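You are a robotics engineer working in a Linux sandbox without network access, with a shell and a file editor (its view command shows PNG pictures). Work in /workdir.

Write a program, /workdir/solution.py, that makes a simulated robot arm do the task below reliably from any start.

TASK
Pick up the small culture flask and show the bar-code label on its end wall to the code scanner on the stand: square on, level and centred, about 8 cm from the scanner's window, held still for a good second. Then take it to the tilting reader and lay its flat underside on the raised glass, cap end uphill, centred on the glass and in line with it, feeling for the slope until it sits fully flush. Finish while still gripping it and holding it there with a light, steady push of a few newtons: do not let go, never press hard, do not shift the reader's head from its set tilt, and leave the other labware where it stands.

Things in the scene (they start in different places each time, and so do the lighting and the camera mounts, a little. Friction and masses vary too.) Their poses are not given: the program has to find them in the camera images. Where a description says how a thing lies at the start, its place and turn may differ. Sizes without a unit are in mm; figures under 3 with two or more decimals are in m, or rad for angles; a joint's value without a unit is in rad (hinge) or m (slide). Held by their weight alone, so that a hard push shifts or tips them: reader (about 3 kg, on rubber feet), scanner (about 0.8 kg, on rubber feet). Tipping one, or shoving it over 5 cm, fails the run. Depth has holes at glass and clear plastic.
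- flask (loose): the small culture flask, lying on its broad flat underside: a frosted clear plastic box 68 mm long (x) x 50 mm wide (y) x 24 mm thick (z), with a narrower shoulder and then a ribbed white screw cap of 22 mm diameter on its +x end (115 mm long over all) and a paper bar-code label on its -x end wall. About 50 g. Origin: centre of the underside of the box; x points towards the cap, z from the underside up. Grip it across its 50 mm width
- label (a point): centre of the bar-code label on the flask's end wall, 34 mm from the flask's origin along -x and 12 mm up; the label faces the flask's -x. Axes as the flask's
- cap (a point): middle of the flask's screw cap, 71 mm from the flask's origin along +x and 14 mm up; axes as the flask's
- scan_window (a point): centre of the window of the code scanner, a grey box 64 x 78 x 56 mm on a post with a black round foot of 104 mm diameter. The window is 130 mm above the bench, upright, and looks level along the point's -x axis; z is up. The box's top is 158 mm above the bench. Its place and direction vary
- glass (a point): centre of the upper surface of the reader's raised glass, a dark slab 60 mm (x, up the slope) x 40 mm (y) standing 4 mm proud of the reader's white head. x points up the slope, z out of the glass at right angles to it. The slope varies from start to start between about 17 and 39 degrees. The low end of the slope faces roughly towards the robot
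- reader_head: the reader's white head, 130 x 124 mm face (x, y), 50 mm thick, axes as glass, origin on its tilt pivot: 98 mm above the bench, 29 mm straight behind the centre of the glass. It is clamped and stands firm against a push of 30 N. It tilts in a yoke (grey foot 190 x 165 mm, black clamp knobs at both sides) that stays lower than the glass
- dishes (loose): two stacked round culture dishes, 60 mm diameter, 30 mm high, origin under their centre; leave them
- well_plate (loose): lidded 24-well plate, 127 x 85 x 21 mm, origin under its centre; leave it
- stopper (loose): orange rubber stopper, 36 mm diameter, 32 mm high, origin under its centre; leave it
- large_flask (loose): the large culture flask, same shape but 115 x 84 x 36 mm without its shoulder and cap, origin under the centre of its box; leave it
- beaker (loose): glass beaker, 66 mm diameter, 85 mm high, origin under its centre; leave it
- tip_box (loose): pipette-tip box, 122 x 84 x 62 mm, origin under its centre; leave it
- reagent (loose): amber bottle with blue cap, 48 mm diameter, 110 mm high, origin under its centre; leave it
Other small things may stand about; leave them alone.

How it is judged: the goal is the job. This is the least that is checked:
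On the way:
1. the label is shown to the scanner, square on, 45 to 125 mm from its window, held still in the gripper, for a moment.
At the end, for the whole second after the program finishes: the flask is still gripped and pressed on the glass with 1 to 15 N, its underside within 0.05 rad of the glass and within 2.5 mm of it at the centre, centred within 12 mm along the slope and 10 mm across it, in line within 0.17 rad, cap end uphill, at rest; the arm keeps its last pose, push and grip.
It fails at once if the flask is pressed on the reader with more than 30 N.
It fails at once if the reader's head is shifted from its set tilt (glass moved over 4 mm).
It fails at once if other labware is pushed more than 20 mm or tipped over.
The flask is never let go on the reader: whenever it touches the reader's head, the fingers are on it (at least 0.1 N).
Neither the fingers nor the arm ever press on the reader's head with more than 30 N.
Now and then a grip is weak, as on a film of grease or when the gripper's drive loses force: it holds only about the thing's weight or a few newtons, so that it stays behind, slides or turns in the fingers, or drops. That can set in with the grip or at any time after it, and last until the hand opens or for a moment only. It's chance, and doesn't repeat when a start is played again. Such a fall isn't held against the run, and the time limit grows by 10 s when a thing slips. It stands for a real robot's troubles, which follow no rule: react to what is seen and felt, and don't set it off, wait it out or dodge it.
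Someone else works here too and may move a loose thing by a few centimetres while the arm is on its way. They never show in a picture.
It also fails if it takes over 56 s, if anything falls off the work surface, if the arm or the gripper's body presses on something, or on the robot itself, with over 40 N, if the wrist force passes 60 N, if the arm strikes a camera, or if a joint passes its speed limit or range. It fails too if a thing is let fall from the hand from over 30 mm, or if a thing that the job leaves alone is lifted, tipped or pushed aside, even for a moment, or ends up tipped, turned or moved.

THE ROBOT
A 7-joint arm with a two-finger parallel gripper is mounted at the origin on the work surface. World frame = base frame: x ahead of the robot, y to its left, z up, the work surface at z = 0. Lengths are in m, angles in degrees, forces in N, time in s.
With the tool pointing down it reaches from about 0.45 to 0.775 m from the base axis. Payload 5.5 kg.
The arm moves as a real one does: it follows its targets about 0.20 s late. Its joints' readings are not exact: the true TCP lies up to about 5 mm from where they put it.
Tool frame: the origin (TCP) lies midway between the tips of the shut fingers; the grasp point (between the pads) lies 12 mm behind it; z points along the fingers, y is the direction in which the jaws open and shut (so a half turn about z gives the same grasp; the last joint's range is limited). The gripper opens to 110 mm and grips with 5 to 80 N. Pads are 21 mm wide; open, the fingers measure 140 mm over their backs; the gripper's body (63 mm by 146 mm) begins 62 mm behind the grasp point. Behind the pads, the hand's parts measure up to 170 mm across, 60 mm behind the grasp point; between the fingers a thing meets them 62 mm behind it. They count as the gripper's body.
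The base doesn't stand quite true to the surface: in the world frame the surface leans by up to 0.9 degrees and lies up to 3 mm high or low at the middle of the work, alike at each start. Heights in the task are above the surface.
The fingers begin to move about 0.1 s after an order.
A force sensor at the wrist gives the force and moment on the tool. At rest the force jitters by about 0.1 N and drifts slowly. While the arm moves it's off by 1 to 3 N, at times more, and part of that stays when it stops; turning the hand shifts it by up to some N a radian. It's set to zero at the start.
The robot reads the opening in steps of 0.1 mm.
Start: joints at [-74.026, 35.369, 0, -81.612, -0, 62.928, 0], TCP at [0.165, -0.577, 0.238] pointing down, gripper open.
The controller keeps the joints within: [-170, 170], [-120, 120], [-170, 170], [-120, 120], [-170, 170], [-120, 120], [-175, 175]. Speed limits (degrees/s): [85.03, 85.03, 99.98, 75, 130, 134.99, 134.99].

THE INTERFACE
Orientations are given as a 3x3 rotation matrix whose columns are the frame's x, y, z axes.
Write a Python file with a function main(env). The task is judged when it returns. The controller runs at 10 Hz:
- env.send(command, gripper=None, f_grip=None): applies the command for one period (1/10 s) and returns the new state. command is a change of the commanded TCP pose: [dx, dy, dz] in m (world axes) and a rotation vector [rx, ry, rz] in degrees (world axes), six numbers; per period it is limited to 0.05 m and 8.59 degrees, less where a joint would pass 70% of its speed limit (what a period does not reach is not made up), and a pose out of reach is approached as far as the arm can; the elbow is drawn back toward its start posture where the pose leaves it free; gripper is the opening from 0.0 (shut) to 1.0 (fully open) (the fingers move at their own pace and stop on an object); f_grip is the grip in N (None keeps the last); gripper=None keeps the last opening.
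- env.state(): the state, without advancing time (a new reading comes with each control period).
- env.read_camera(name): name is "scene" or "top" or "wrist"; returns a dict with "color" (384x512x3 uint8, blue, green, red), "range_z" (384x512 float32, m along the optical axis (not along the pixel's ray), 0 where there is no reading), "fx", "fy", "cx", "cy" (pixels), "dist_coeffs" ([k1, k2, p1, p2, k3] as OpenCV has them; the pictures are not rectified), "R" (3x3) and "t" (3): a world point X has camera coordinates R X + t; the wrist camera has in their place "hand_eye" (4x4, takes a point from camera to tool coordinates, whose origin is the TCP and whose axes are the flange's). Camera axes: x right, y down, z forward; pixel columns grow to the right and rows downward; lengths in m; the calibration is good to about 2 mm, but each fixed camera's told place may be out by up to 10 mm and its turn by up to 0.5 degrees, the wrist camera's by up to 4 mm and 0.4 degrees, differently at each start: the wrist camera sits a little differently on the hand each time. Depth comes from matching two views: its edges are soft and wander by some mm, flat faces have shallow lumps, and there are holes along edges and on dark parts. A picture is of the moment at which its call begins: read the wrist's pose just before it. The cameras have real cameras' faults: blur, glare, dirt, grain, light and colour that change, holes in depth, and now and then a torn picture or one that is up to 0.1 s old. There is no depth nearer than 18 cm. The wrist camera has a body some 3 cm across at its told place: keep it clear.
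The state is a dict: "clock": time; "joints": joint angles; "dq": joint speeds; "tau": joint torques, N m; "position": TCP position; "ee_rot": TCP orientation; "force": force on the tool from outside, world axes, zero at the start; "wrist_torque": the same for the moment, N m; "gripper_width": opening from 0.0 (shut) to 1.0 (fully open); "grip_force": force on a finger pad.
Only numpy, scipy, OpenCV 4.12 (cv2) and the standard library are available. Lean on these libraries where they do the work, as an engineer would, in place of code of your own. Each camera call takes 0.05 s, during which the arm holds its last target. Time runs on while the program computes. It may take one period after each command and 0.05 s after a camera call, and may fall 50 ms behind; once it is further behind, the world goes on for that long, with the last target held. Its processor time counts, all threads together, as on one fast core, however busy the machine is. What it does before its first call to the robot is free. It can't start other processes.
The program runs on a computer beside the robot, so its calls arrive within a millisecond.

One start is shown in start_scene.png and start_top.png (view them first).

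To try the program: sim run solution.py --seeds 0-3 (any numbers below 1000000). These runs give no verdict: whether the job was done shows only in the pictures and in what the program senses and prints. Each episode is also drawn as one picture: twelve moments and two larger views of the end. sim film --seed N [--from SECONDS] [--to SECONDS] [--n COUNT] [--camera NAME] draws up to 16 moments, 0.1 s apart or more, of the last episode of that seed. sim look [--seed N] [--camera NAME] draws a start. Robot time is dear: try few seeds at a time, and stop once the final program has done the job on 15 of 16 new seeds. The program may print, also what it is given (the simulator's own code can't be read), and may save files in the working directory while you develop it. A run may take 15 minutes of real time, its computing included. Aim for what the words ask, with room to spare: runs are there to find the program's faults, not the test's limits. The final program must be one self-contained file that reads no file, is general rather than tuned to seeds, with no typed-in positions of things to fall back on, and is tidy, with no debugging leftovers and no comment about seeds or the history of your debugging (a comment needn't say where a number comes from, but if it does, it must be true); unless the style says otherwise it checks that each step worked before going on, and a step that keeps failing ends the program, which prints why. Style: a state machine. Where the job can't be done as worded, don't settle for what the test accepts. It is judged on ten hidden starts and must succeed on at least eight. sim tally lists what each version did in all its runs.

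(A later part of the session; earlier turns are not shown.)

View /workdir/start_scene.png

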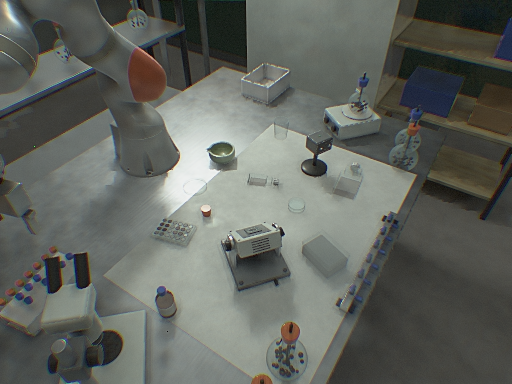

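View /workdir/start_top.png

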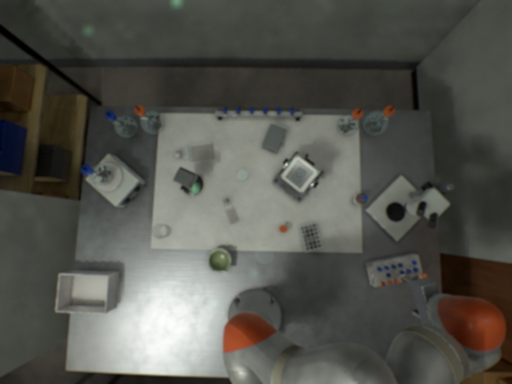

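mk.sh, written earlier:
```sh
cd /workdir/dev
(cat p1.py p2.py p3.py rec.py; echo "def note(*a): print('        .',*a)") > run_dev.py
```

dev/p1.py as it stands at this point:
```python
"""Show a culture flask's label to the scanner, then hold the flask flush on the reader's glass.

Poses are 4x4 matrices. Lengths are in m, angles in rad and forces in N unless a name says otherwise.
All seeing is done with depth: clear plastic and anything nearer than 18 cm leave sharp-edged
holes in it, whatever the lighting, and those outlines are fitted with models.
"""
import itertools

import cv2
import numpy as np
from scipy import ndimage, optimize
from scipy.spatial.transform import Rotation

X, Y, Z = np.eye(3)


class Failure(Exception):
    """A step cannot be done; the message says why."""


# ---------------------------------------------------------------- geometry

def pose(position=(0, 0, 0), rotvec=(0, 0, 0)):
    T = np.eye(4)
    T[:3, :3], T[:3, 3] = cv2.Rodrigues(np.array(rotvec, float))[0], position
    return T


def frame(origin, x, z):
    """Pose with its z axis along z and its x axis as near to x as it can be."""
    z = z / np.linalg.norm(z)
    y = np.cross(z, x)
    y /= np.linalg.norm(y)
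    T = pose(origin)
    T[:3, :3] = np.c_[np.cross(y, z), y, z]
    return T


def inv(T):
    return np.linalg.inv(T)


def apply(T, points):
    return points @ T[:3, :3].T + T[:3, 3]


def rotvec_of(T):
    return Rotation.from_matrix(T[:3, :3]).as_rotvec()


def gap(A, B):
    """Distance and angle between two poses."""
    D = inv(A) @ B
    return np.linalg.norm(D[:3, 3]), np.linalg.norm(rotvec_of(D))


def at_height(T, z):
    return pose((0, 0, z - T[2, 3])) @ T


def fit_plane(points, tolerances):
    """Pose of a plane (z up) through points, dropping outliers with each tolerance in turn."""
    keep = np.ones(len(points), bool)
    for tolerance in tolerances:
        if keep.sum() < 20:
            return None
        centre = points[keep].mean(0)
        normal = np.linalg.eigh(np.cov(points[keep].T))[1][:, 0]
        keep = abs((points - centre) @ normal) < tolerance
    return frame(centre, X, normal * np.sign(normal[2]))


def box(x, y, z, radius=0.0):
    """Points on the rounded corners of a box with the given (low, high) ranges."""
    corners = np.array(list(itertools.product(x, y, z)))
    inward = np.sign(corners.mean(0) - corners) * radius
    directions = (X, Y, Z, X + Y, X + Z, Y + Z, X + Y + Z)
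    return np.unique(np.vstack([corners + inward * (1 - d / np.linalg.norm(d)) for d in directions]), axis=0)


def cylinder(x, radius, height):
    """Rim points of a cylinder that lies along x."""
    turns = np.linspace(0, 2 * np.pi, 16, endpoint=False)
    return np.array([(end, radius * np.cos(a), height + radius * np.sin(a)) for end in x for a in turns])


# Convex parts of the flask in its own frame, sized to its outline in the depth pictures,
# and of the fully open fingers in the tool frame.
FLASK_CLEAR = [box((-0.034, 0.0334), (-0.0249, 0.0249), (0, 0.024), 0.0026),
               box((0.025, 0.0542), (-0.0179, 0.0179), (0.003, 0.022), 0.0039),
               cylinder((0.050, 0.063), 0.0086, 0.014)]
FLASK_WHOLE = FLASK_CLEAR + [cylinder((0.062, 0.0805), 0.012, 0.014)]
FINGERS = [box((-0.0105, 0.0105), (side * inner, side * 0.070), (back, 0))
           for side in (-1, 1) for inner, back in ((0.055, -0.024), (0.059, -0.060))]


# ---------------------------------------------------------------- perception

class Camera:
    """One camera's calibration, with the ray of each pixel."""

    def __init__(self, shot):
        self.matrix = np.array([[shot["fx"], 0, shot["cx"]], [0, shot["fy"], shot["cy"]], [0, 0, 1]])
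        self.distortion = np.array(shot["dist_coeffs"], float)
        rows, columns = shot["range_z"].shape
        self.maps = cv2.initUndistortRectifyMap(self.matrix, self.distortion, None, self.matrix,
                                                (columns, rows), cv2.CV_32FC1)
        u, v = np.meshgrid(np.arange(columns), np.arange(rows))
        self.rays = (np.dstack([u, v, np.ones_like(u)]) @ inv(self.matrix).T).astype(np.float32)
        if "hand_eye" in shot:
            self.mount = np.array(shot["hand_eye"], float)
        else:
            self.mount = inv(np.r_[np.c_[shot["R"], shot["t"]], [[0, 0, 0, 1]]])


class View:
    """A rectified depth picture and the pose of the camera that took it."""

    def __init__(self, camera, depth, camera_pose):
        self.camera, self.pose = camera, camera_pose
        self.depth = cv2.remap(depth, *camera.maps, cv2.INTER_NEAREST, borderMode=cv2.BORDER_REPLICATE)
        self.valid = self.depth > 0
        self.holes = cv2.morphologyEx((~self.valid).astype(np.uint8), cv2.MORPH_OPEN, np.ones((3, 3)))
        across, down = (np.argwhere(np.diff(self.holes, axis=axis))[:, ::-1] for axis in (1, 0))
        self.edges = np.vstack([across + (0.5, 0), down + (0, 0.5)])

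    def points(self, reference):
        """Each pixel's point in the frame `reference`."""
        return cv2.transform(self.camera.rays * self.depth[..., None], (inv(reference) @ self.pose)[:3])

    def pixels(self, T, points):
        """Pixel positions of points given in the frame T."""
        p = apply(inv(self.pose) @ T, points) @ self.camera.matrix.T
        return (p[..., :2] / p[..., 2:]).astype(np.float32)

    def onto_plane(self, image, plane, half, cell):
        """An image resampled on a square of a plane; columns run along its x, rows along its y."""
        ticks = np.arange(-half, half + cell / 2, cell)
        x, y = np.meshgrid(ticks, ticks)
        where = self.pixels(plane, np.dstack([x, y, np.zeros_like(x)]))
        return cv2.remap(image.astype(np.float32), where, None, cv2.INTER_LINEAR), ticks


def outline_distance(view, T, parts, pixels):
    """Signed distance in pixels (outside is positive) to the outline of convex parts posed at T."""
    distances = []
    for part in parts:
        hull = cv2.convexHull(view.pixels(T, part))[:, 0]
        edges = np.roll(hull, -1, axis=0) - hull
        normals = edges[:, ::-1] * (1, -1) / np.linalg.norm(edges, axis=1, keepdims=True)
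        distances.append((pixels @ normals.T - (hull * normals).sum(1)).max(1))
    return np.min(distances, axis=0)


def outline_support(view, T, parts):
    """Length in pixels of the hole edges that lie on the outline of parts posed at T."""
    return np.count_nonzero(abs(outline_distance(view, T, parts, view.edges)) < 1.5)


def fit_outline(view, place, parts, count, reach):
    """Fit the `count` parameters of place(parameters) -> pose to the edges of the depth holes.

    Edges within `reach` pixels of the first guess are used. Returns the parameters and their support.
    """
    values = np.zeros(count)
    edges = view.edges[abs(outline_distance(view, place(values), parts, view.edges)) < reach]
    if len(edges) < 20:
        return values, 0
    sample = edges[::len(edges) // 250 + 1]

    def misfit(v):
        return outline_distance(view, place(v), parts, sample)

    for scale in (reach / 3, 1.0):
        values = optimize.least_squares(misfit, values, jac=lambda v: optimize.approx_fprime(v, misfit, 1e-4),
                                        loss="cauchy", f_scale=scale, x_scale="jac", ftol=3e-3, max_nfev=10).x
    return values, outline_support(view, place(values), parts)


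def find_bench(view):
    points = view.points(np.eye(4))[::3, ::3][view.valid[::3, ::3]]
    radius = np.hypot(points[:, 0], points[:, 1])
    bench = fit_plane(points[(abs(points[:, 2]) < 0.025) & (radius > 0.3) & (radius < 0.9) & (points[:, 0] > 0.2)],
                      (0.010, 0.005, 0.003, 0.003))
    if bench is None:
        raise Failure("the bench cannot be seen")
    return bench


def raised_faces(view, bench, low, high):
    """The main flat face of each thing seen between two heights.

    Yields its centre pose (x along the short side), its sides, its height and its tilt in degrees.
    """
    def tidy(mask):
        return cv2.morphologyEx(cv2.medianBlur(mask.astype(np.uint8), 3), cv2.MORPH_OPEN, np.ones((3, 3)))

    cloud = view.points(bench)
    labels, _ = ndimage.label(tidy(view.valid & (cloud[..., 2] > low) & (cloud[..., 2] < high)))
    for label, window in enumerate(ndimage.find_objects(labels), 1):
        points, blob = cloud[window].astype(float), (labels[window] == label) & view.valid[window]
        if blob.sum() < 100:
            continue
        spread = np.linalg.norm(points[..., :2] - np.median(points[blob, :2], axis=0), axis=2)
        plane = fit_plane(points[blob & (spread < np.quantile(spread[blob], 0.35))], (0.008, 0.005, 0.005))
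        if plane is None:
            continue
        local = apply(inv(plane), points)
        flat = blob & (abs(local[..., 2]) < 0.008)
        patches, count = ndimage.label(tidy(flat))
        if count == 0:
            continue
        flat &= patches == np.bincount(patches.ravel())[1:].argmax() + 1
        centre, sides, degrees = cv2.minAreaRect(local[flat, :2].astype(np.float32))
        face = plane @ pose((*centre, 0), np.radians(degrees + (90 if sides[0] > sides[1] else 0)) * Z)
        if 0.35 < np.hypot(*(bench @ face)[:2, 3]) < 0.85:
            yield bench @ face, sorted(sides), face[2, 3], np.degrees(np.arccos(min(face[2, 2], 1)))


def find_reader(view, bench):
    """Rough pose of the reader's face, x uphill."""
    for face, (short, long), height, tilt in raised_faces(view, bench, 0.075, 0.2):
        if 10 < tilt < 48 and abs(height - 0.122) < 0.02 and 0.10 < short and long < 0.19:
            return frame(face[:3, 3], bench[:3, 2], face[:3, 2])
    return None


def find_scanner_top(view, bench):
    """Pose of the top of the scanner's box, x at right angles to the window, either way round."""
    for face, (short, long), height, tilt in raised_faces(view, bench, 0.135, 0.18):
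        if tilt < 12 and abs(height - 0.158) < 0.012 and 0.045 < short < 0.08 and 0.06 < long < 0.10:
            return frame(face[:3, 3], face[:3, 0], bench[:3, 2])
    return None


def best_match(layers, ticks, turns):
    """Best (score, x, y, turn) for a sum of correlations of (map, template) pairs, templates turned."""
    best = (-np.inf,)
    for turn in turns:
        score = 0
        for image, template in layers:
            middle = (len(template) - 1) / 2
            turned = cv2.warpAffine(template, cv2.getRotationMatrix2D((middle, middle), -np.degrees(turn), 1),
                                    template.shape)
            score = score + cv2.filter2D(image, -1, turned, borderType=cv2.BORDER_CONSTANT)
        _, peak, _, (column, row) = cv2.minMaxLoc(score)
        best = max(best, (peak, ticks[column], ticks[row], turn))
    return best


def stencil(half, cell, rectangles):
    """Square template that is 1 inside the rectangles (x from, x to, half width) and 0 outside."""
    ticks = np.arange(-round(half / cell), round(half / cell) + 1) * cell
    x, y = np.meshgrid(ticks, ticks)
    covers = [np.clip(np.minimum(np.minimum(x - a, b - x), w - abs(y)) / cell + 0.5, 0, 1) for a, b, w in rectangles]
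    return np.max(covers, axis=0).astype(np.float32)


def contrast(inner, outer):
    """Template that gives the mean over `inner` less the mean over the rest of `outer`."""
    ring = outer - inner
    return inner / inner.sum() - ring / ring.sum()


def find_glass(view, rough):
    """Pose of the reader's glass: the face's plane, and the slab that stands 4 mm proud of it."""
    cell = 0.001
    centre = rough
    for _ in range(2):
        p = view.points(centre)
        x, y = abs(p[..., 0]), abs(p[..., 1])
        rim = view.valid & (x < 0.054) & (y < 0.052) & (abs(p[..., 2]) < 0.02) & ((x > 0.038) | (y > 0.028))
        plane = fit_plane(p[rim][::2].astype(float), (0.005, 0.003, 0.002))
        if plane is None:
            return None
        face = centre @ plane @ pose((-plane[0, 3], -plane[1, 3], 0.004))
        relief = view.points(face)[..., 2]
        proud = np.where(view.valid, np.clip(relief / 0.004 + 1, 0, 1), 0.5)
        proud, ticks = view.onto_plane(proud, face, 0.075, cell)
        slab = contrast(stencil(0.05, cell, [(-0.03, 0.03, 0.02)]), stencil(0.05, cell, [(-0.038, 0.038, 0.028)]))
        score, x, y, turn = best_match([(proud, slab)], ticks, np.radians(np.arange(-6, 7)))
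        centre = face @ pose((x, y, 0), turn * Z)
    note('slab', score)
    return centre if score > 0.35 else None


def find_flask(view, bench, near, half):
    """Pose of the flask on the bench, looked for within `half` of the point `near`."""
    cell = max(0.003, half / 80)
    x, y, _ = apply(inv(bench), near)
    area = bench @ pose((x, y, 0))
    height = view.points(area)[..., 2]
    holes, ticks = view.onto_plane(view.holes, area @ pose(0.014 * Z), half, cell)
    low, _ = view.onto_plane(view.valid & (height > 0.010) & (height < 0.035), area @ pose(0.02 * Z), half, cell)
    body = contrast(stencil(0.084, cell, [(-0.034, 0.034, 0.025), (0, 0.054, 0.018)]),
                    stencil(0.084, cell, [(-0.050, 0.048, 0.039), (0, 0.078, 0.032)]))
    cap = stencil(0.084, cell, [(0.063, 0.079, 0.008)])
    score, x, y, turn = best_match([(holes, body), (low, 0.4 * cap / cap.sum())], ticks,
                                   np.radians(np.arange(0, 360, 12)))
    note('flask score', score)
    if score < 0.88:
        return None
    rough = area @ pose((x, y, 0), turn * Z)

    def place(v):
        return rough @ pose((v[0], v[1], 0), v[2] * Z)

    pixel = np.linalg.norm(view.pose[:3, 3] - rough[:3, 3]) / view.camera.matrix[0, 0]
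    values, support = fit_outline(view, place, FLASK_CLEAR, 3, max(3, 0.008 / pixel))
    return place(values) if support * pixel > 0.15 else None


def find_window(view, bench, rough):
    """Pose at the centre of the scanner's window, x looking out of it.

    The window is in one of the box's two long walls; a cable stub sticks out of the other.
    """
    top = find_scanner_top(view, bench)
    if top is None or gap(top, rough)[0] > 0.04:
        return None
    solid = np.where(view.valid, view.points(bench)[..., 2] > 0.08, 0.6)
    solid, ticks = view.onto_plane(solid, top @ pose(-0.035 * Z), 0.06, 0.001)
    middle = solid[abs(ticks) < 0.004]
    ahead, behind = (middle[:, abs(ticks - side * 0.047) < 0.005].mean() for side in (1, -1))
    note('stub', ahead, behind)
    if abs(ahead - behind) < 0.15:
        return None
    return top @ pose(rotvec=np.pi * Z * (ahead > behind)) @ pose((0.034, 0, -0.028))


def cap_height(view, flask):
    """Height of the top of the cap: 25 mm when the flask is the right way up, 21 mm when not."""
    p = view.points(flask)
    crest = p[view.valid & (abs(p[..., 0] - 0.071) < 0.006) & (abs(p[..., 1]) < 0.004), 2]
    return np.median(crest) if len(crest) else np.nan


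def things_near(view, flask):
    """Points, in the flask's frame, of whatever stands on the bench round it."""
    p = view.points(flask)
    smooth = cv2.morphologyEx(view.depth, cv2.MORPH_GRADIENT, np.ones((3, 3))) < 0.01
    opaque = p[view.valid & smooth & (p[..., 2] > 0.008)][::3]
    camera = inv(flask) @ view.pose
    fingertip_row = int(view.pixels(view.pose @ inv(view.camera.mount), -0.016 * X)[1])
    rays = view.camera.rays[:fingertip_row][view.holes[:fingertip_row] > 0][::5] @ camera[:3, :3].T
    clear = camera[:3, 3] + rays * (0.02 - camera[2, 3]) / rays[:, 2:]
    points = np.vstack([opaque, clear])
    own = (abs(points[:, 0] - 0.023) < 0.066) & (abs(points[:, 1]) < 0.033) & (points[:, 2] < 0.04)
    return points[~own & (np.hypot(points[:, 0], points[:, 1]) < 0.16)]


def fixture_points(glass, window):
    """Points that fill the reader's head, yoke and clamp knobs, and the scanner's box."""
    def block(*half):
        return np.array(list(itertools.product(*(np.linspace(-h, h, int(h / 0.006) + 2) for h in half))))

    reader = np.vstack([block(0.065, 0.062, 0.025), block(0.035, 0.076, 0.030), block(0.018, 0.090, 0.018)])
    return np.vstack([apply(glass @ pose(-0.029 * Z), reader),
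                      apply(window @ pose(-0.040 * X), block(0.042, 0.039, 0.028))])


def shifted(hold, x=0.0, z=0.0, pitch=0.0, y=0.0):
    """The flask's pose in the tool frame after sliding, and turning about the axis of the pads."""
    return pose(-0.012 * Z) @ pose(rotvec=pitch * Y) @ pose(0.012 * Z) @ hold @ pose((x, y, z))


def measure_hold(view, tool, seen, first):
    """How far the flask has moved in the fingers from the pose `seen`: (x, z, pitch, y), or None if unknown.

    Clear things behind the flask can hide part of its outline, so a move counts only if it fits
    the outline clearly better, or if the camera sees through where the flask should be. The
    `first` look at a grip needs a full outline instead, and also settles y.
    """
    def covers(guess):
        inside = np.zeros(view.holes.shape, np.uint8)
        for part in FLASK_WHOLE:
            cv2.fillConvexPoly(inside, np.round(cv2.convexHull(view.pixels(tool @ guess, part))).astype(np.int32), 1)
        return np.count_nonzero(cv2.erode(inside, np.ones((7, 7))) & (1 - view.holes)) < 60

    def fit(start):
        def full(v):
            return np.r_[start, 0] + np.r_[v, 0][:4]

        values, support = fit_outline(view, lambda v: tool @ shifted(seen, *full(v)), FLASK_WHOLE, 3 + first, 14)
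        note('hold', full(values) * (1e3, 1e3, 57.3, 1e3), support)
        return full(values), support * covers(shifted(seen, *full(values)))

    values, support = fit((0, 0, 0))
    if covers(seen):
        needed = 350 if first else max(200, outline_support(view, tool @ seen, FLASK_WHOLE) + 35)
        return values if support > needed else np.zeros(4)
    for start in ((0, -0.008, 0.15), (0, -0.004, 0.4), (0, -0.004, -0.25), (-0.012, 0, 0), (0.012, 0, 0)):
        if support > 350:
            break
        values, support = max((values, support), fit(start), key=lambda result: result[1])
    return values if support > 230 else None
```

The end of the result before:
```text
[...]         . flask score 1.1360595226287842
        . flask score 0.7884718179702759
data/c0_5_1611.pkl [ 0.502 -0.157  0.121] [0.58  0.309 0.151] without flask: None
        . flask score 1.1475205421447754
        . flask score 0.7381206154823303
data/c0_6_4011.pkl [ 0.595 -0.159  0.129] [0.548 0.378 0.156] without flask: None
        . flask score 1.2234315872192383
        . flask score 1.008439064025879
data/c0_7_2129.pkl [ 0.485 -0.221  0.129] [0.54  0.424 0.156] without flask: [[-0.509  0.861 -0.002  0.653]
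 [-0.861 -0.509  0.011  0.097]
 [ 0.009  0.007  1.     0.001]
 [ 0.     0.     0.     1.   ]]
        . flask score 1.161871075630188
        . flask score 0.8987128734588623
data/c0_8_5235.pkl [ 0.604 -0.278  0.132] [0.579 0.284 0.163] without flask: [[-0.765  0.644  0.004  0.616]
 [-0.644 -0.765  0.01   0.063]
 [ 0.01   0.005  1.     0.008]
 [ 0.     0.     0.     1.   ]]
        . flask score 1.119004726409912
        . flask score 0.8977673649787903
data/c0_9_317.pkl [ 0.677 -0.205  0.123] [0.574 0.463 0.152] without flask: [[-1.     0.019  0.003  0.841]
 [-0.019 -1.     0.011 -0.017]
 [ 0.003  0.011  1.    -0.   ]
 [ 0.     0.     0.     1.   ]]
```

```bash
cd /workdir; sed -i 's/score < 0.88/score < 0.95/; s/support \* pixel > 0.15/support * pixel > 0.19/' dev/p1.py; sh dev/mk.sh; sim run dev/run_dev.py --seeds 20-25 | grep -v -e '\. fingers' -e '\. stub' -e '\. window' -e drawn
```

```text
seed 20: ran (32.6 s)
  peaks (forces smoothed over 0.04 s; joint_speed as a share of its limit): {'wrist_N': 4.74, 'joint_speed': 0.54}; upsets: ['flask was moved 26 mm at 5.9 s']
  printed:
      0.0 s  survey
            . flask score 1.1377763748168945
      0.7 s  measure_reader
            . slab 0.6347689032554626
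            . glass [ 0.5388 -0.2646  0.1347] [-32.2877  26.2908  -0.2038]
      2.6 s  measure_scanner
      5.1 s  measure_flask
            . flask score 1.1778024435043335
            . flask 0.031623726676236565 0.016799733250608722 0.023929061
      7.2 s  measure_flask
            . flask score 1.1739414930343628
            . flask 0.00028227164283270044 0.0022579196742197427 0.024100104
            . plan (np.float64(0.04465093414960113), np.float64(0.03490658503988659), 0, np.float64(0.08), np.float64(0.01545935222106365), np.float64(0.07079664572932763))
      8.1 s  grasp
     10.4 s  lift
            . hold [ 1.2     0.852  -0.0182 -0.8503] 478
     11.8 s  show
            . hold [ 0.0047 -0.0082  0.0288  0.    ] 327
     16.0 s  to_reader
            . hold [ 0.0792 -0.0532 -0.3613  0.    ] 496
     18.6 s  feel_slope
            . feel [1.7843 1.8931 1.7729] [-0.1723  0.1039] 0.15870195876002544
     28.0 s  seat
            . seat 0.18182866028575548 0.023126701525730025
     29.9 s  press
            . press 0.09293977139686657 [3.3799 3.2078 3.1072 3.1684 3.1518 3.1007 3.2479 3.0582 3.137  3.1076]
     31.3 s  done: the flask is flush on the glass, pushed with 3.2 N
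    /workdir/dev/data/r_4481.pkl
seed 21: ran (8.57 s, 0.07 s of it while the program computed)
  peaks (forces smoothed over 0.04 s; joint_speed as a share of its limit): {'wrist_N': 2.75, 'joint_speed': 0.51}
  printed:
      0.0 s  survey
            . flask score 1.131941318511963
      0.7 s  measure_reader
            . slab 0.6169157028198242
            . glass [ 0.572  -0.1824  0.1333] [-40.5443  31.2234  -0.4841]
      2.9 s  measure_scanner
      5.1 s  measure_flask
            . flask score 1.2007436752319336
            . flask 0.011473446590240261 0.01649997049694915 0.024176834
            . plan None
            . plan None
      7.2 s  stopped: no grip on the flask is both clear of its neighbours and within reach
    /workdir/dev/data/r_1899.pkl
seed 22: ran (32.74 s, 0.19 s of it while the program computed)
  peaks (forces smoothed over 0.04 s; joint_speed as a share of its limit): {'wrist_N': 4.76, 'joint_speed': 0.54}
  printed:
      0.0 s  survey
            . flask score 1.1530048847198486
      0.7 s  measure_reader
            . slab 0.6382323503494263
            . glass [ 0.5729 -0.2658  0.1325] [-29.1332  27.6392  -0.5644]
      2.7 s  measure_scanner
      5.3 s  measure_flask
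            . flask score 1.1821842193603516
            . flask 0.005961824606833151 0.008099061274053245 0.024222236
            . plan (np.float64(0.045), np.float64(0.0), 0, np.float64(0.08), np.float64(0.07263100362580244), np.float64(0.1))
      7.5 s  grasp
      9.9 s  lift
            . hold [0.102  0.9824 0.3977 0.212 ] 470
     11.2 s  show
            . hold [0.1105 0.0065 0.2721 0.    ] 412
     14.7 s  to_reader
            . hold [-0.0239 -0.1155 -0.3761  0.    ] 476
     17.4 s  feel_slope
            . feel [1.1132 0.9989 0.823 ] [-0.252  -0.1091] -0.6517878260166792
     27.1 s  seat
            . seat -0.6929718847788037 -0.0411840587621245
     29.1 s  press
            . press -0.7818607736676925 [3.1337 3.1124 3.0231 3.0014 2.9864]
            . press -0.8042184312840204 [3.6241 3.6486 3.7534 3.7413 3.6635 3.8176 3.7546 3.7747 3.6761 3.722 ]
     31.4 s  done: the flask is flush on the glass, pushed with 3.7 N
    /workdir/dev/data/r_174.pkl
seed 23: ran (34.36 s, 0.06 s of it while the program computed)
  peaks (forces smoothed over 0.04 s; joint_speed as a share of its limit): {'wrist_N': 6.9, 'joint_speed': 0.54}; upsets: ['flask was moved 27 mm at 3.5 s']
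  printed:
      0.0 s  survey
            . flask score 1.1720227003097534
      0.7 s  measure_reader
            . slab 0.6667325496673584
            . glass [ 0.5319 -0.2335  0.137 ] [-39.9732  31.6112  -0.6923]
      2.7 s  measure_scanner
      4.9 s  measure_flask
            . flask score 1.1733474731445312
            . flask 0.034375577696025485 0.005781361226022174 0.02398483
      7.1 s  measure_flask
            . flask score 1.2551826238632202
            . flask 0.0003280335915863013 0.005563843435588224 0.023935812
            . plan (np.float64(0.038692533719509044), np.float64(-0.03490658503988659), 0, np.float64(0.08), np.float64(0.00904159956990791), np.float64(0.1))
      8.1 s  grasp
     10.4 s  lift
            . hold [-0.1788 -0.4723  0.0163 -0.1349] 498
     11.7 s  show
            . hold [-0.1722 -0.7751 -0.4985  0.    ] 424
     16.8 s  to_reader
            . hold [-0.185  -0.5646 -0.8874  0.    ] 488
     20.5 s  feel_slope
            . feel [1.6018 1.8795 1.6951] [-0.264   0.2651] 0.028617612439053832
     29.9 s  seat
            . seat 0.10339843496849399 0.07478082252944016
     31.7 s  press
            . press 0.014509546079605098 [3.8535 3.7214 3.7629 3.8371 3.6517 3.798  3.9016 3.7269 3.704  3.7617]
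     33.1 s  done: the flask is flush on the glass, pushed with 3.8 N
    /workdir/dev/data/r_3378.pkl
seed 24: ran (44.38 s, 0.08 s of it while the program computed)
  peaks (forces smoothed over 0.04 s; joint_speed as a share of its limit): {'wrist_N': 24.95, 'joint_speed': 0.53}; upsets: ['flask was moved 35 mm at 3.7 s']
  printed:
      0.0 s  survey
            . flask score 1.185403823852539
      0.7 s  measure_reader
            . slab 0.6404947638511658
            . glass [ 0.5186 -0.1535  0.1298] [-30.1119  29.7244  -1.1302]
      2.9 s  measure_scanner
      5.3 s  measure_flask
            . flask score 1.1190619468688965
            . flask 0.033524178506443236 0.012096893614391695 0.024101615
      7.7 s  measure_flask
            . flask score 1.2609891891479492
            . flask 0.00042176188764017554 0.0013139998517807212 0.02413846
            . plan None
            . plan (np.float64(0.04430186829920227), np.float64(-0.06981317007977318), 0, np.float64(0.08), np.float64(0.016696188531473033), np.float64(0.05520342351381812))
      8.7 s  grasp
     11.1 s  lift
            . hold [ 0.0485  1.3182 -0.0608  0.397 ] 418
     12.4 s  show
            . hold [ 0.0342  0.1922 -0.4379  0.    ] 418
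     17.2 s  set_down
     23.5 s  measure_flask
            . flask score 1.2505474090576172
            . flask 0.0008012718332875144 0.004385753569938462 0.02406962
            . plan (np.float64(0.04360373659840454), np.float64(0.13962634015954636), 0, np.float64(0.08), np.float64(0.016043445718582294), np.float64(0.05447008118977675))
     24.4 s  grasp
     26.8 s  lift
            . hold [0.2547 0.6212 0.8005 0.3356] 439
     28.1 s  to_reader
            . hold [-0.094   0.075  -0.4096  0.    ] 436
     30.3 s  feel_slope
            . feel [3.1634 3.2209 2.8925] [-0.4704  0.0549] 1.4080950101224032
     39.2 s  seat
            . seat 1.4955522799810017 0.08745726985859856
     41.0 s  press
            . press 1.406663391092113 [3.1196 2.9751 2.9938]
            . press 1.3840957863411574 [3.8634 3.8908 3.9283 3.9167 3.8772 3.9388 4.0138 3.8652 3.9652 3.8639]
     43.1 s  done: the flask is flush on the glass, pushed with 3.9 N
    /workdir/dev/data/r_445.pkl
seed 25: ran (32.65 s)
  peaks (forces smoothed over 0.04 s; joint_speed as a share of its limit): {'wrist_N': 4.37, 'joint_speed': 0.49}
  printed:
      0.0 s  survey
            . flask score 1.1133188009262085
      0.7 s  measure_reader
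            . slab 0.6211329698562622
            . glass [ 0.4949 -0.335   0.1372] [-34.8375  17.6806  -0.3936]
      2.5 s  measure_scanner
      5.2 s  measure_flask
            . flask score 1.2494163513183594
            . flask 0.015522053777976606 0.01450620109583978 0.024115765
            . plan (np.float64(0.045), np.float64(0.0), 0, np.float64(0.08), np.float64(0.07349962275597677), np.float64(0.0896825163823601))
      7.8 s  grasp
     10.0 s  lift
            . hold [-0.2409  0.207   0.6546  0.2831] 483
     11.3 s  show
            . hold [0.2599 1.0858 1.8332 0.    ] 169
     14.9 s  to_reader
            . hold [ 0.0323 -0.3659 -0.422   0.    ] 497
     17.8 s  feel_slope
            . feel [1.5376 1.3698 1.1864] [-0.2628 -0.1602] -0.25787836307224066
     27.4 s  seat
            . seat -0.2859231895845487 -0.02804482651230805
     29.4 s  press
            . press -0.37481207847343756 [2.5932 2.5107]
            . press -0.4069909206751858 [3.3672 3.3659 3.4001 3.4291 3.2516 3.3819 3.3886 3.2635 3.3947 3.4379]
     31.4 s  done: the flask is flush on the glass, pushed with 3.4 N
    /workdir/dev/data/r_1112.pkl
6 run
```

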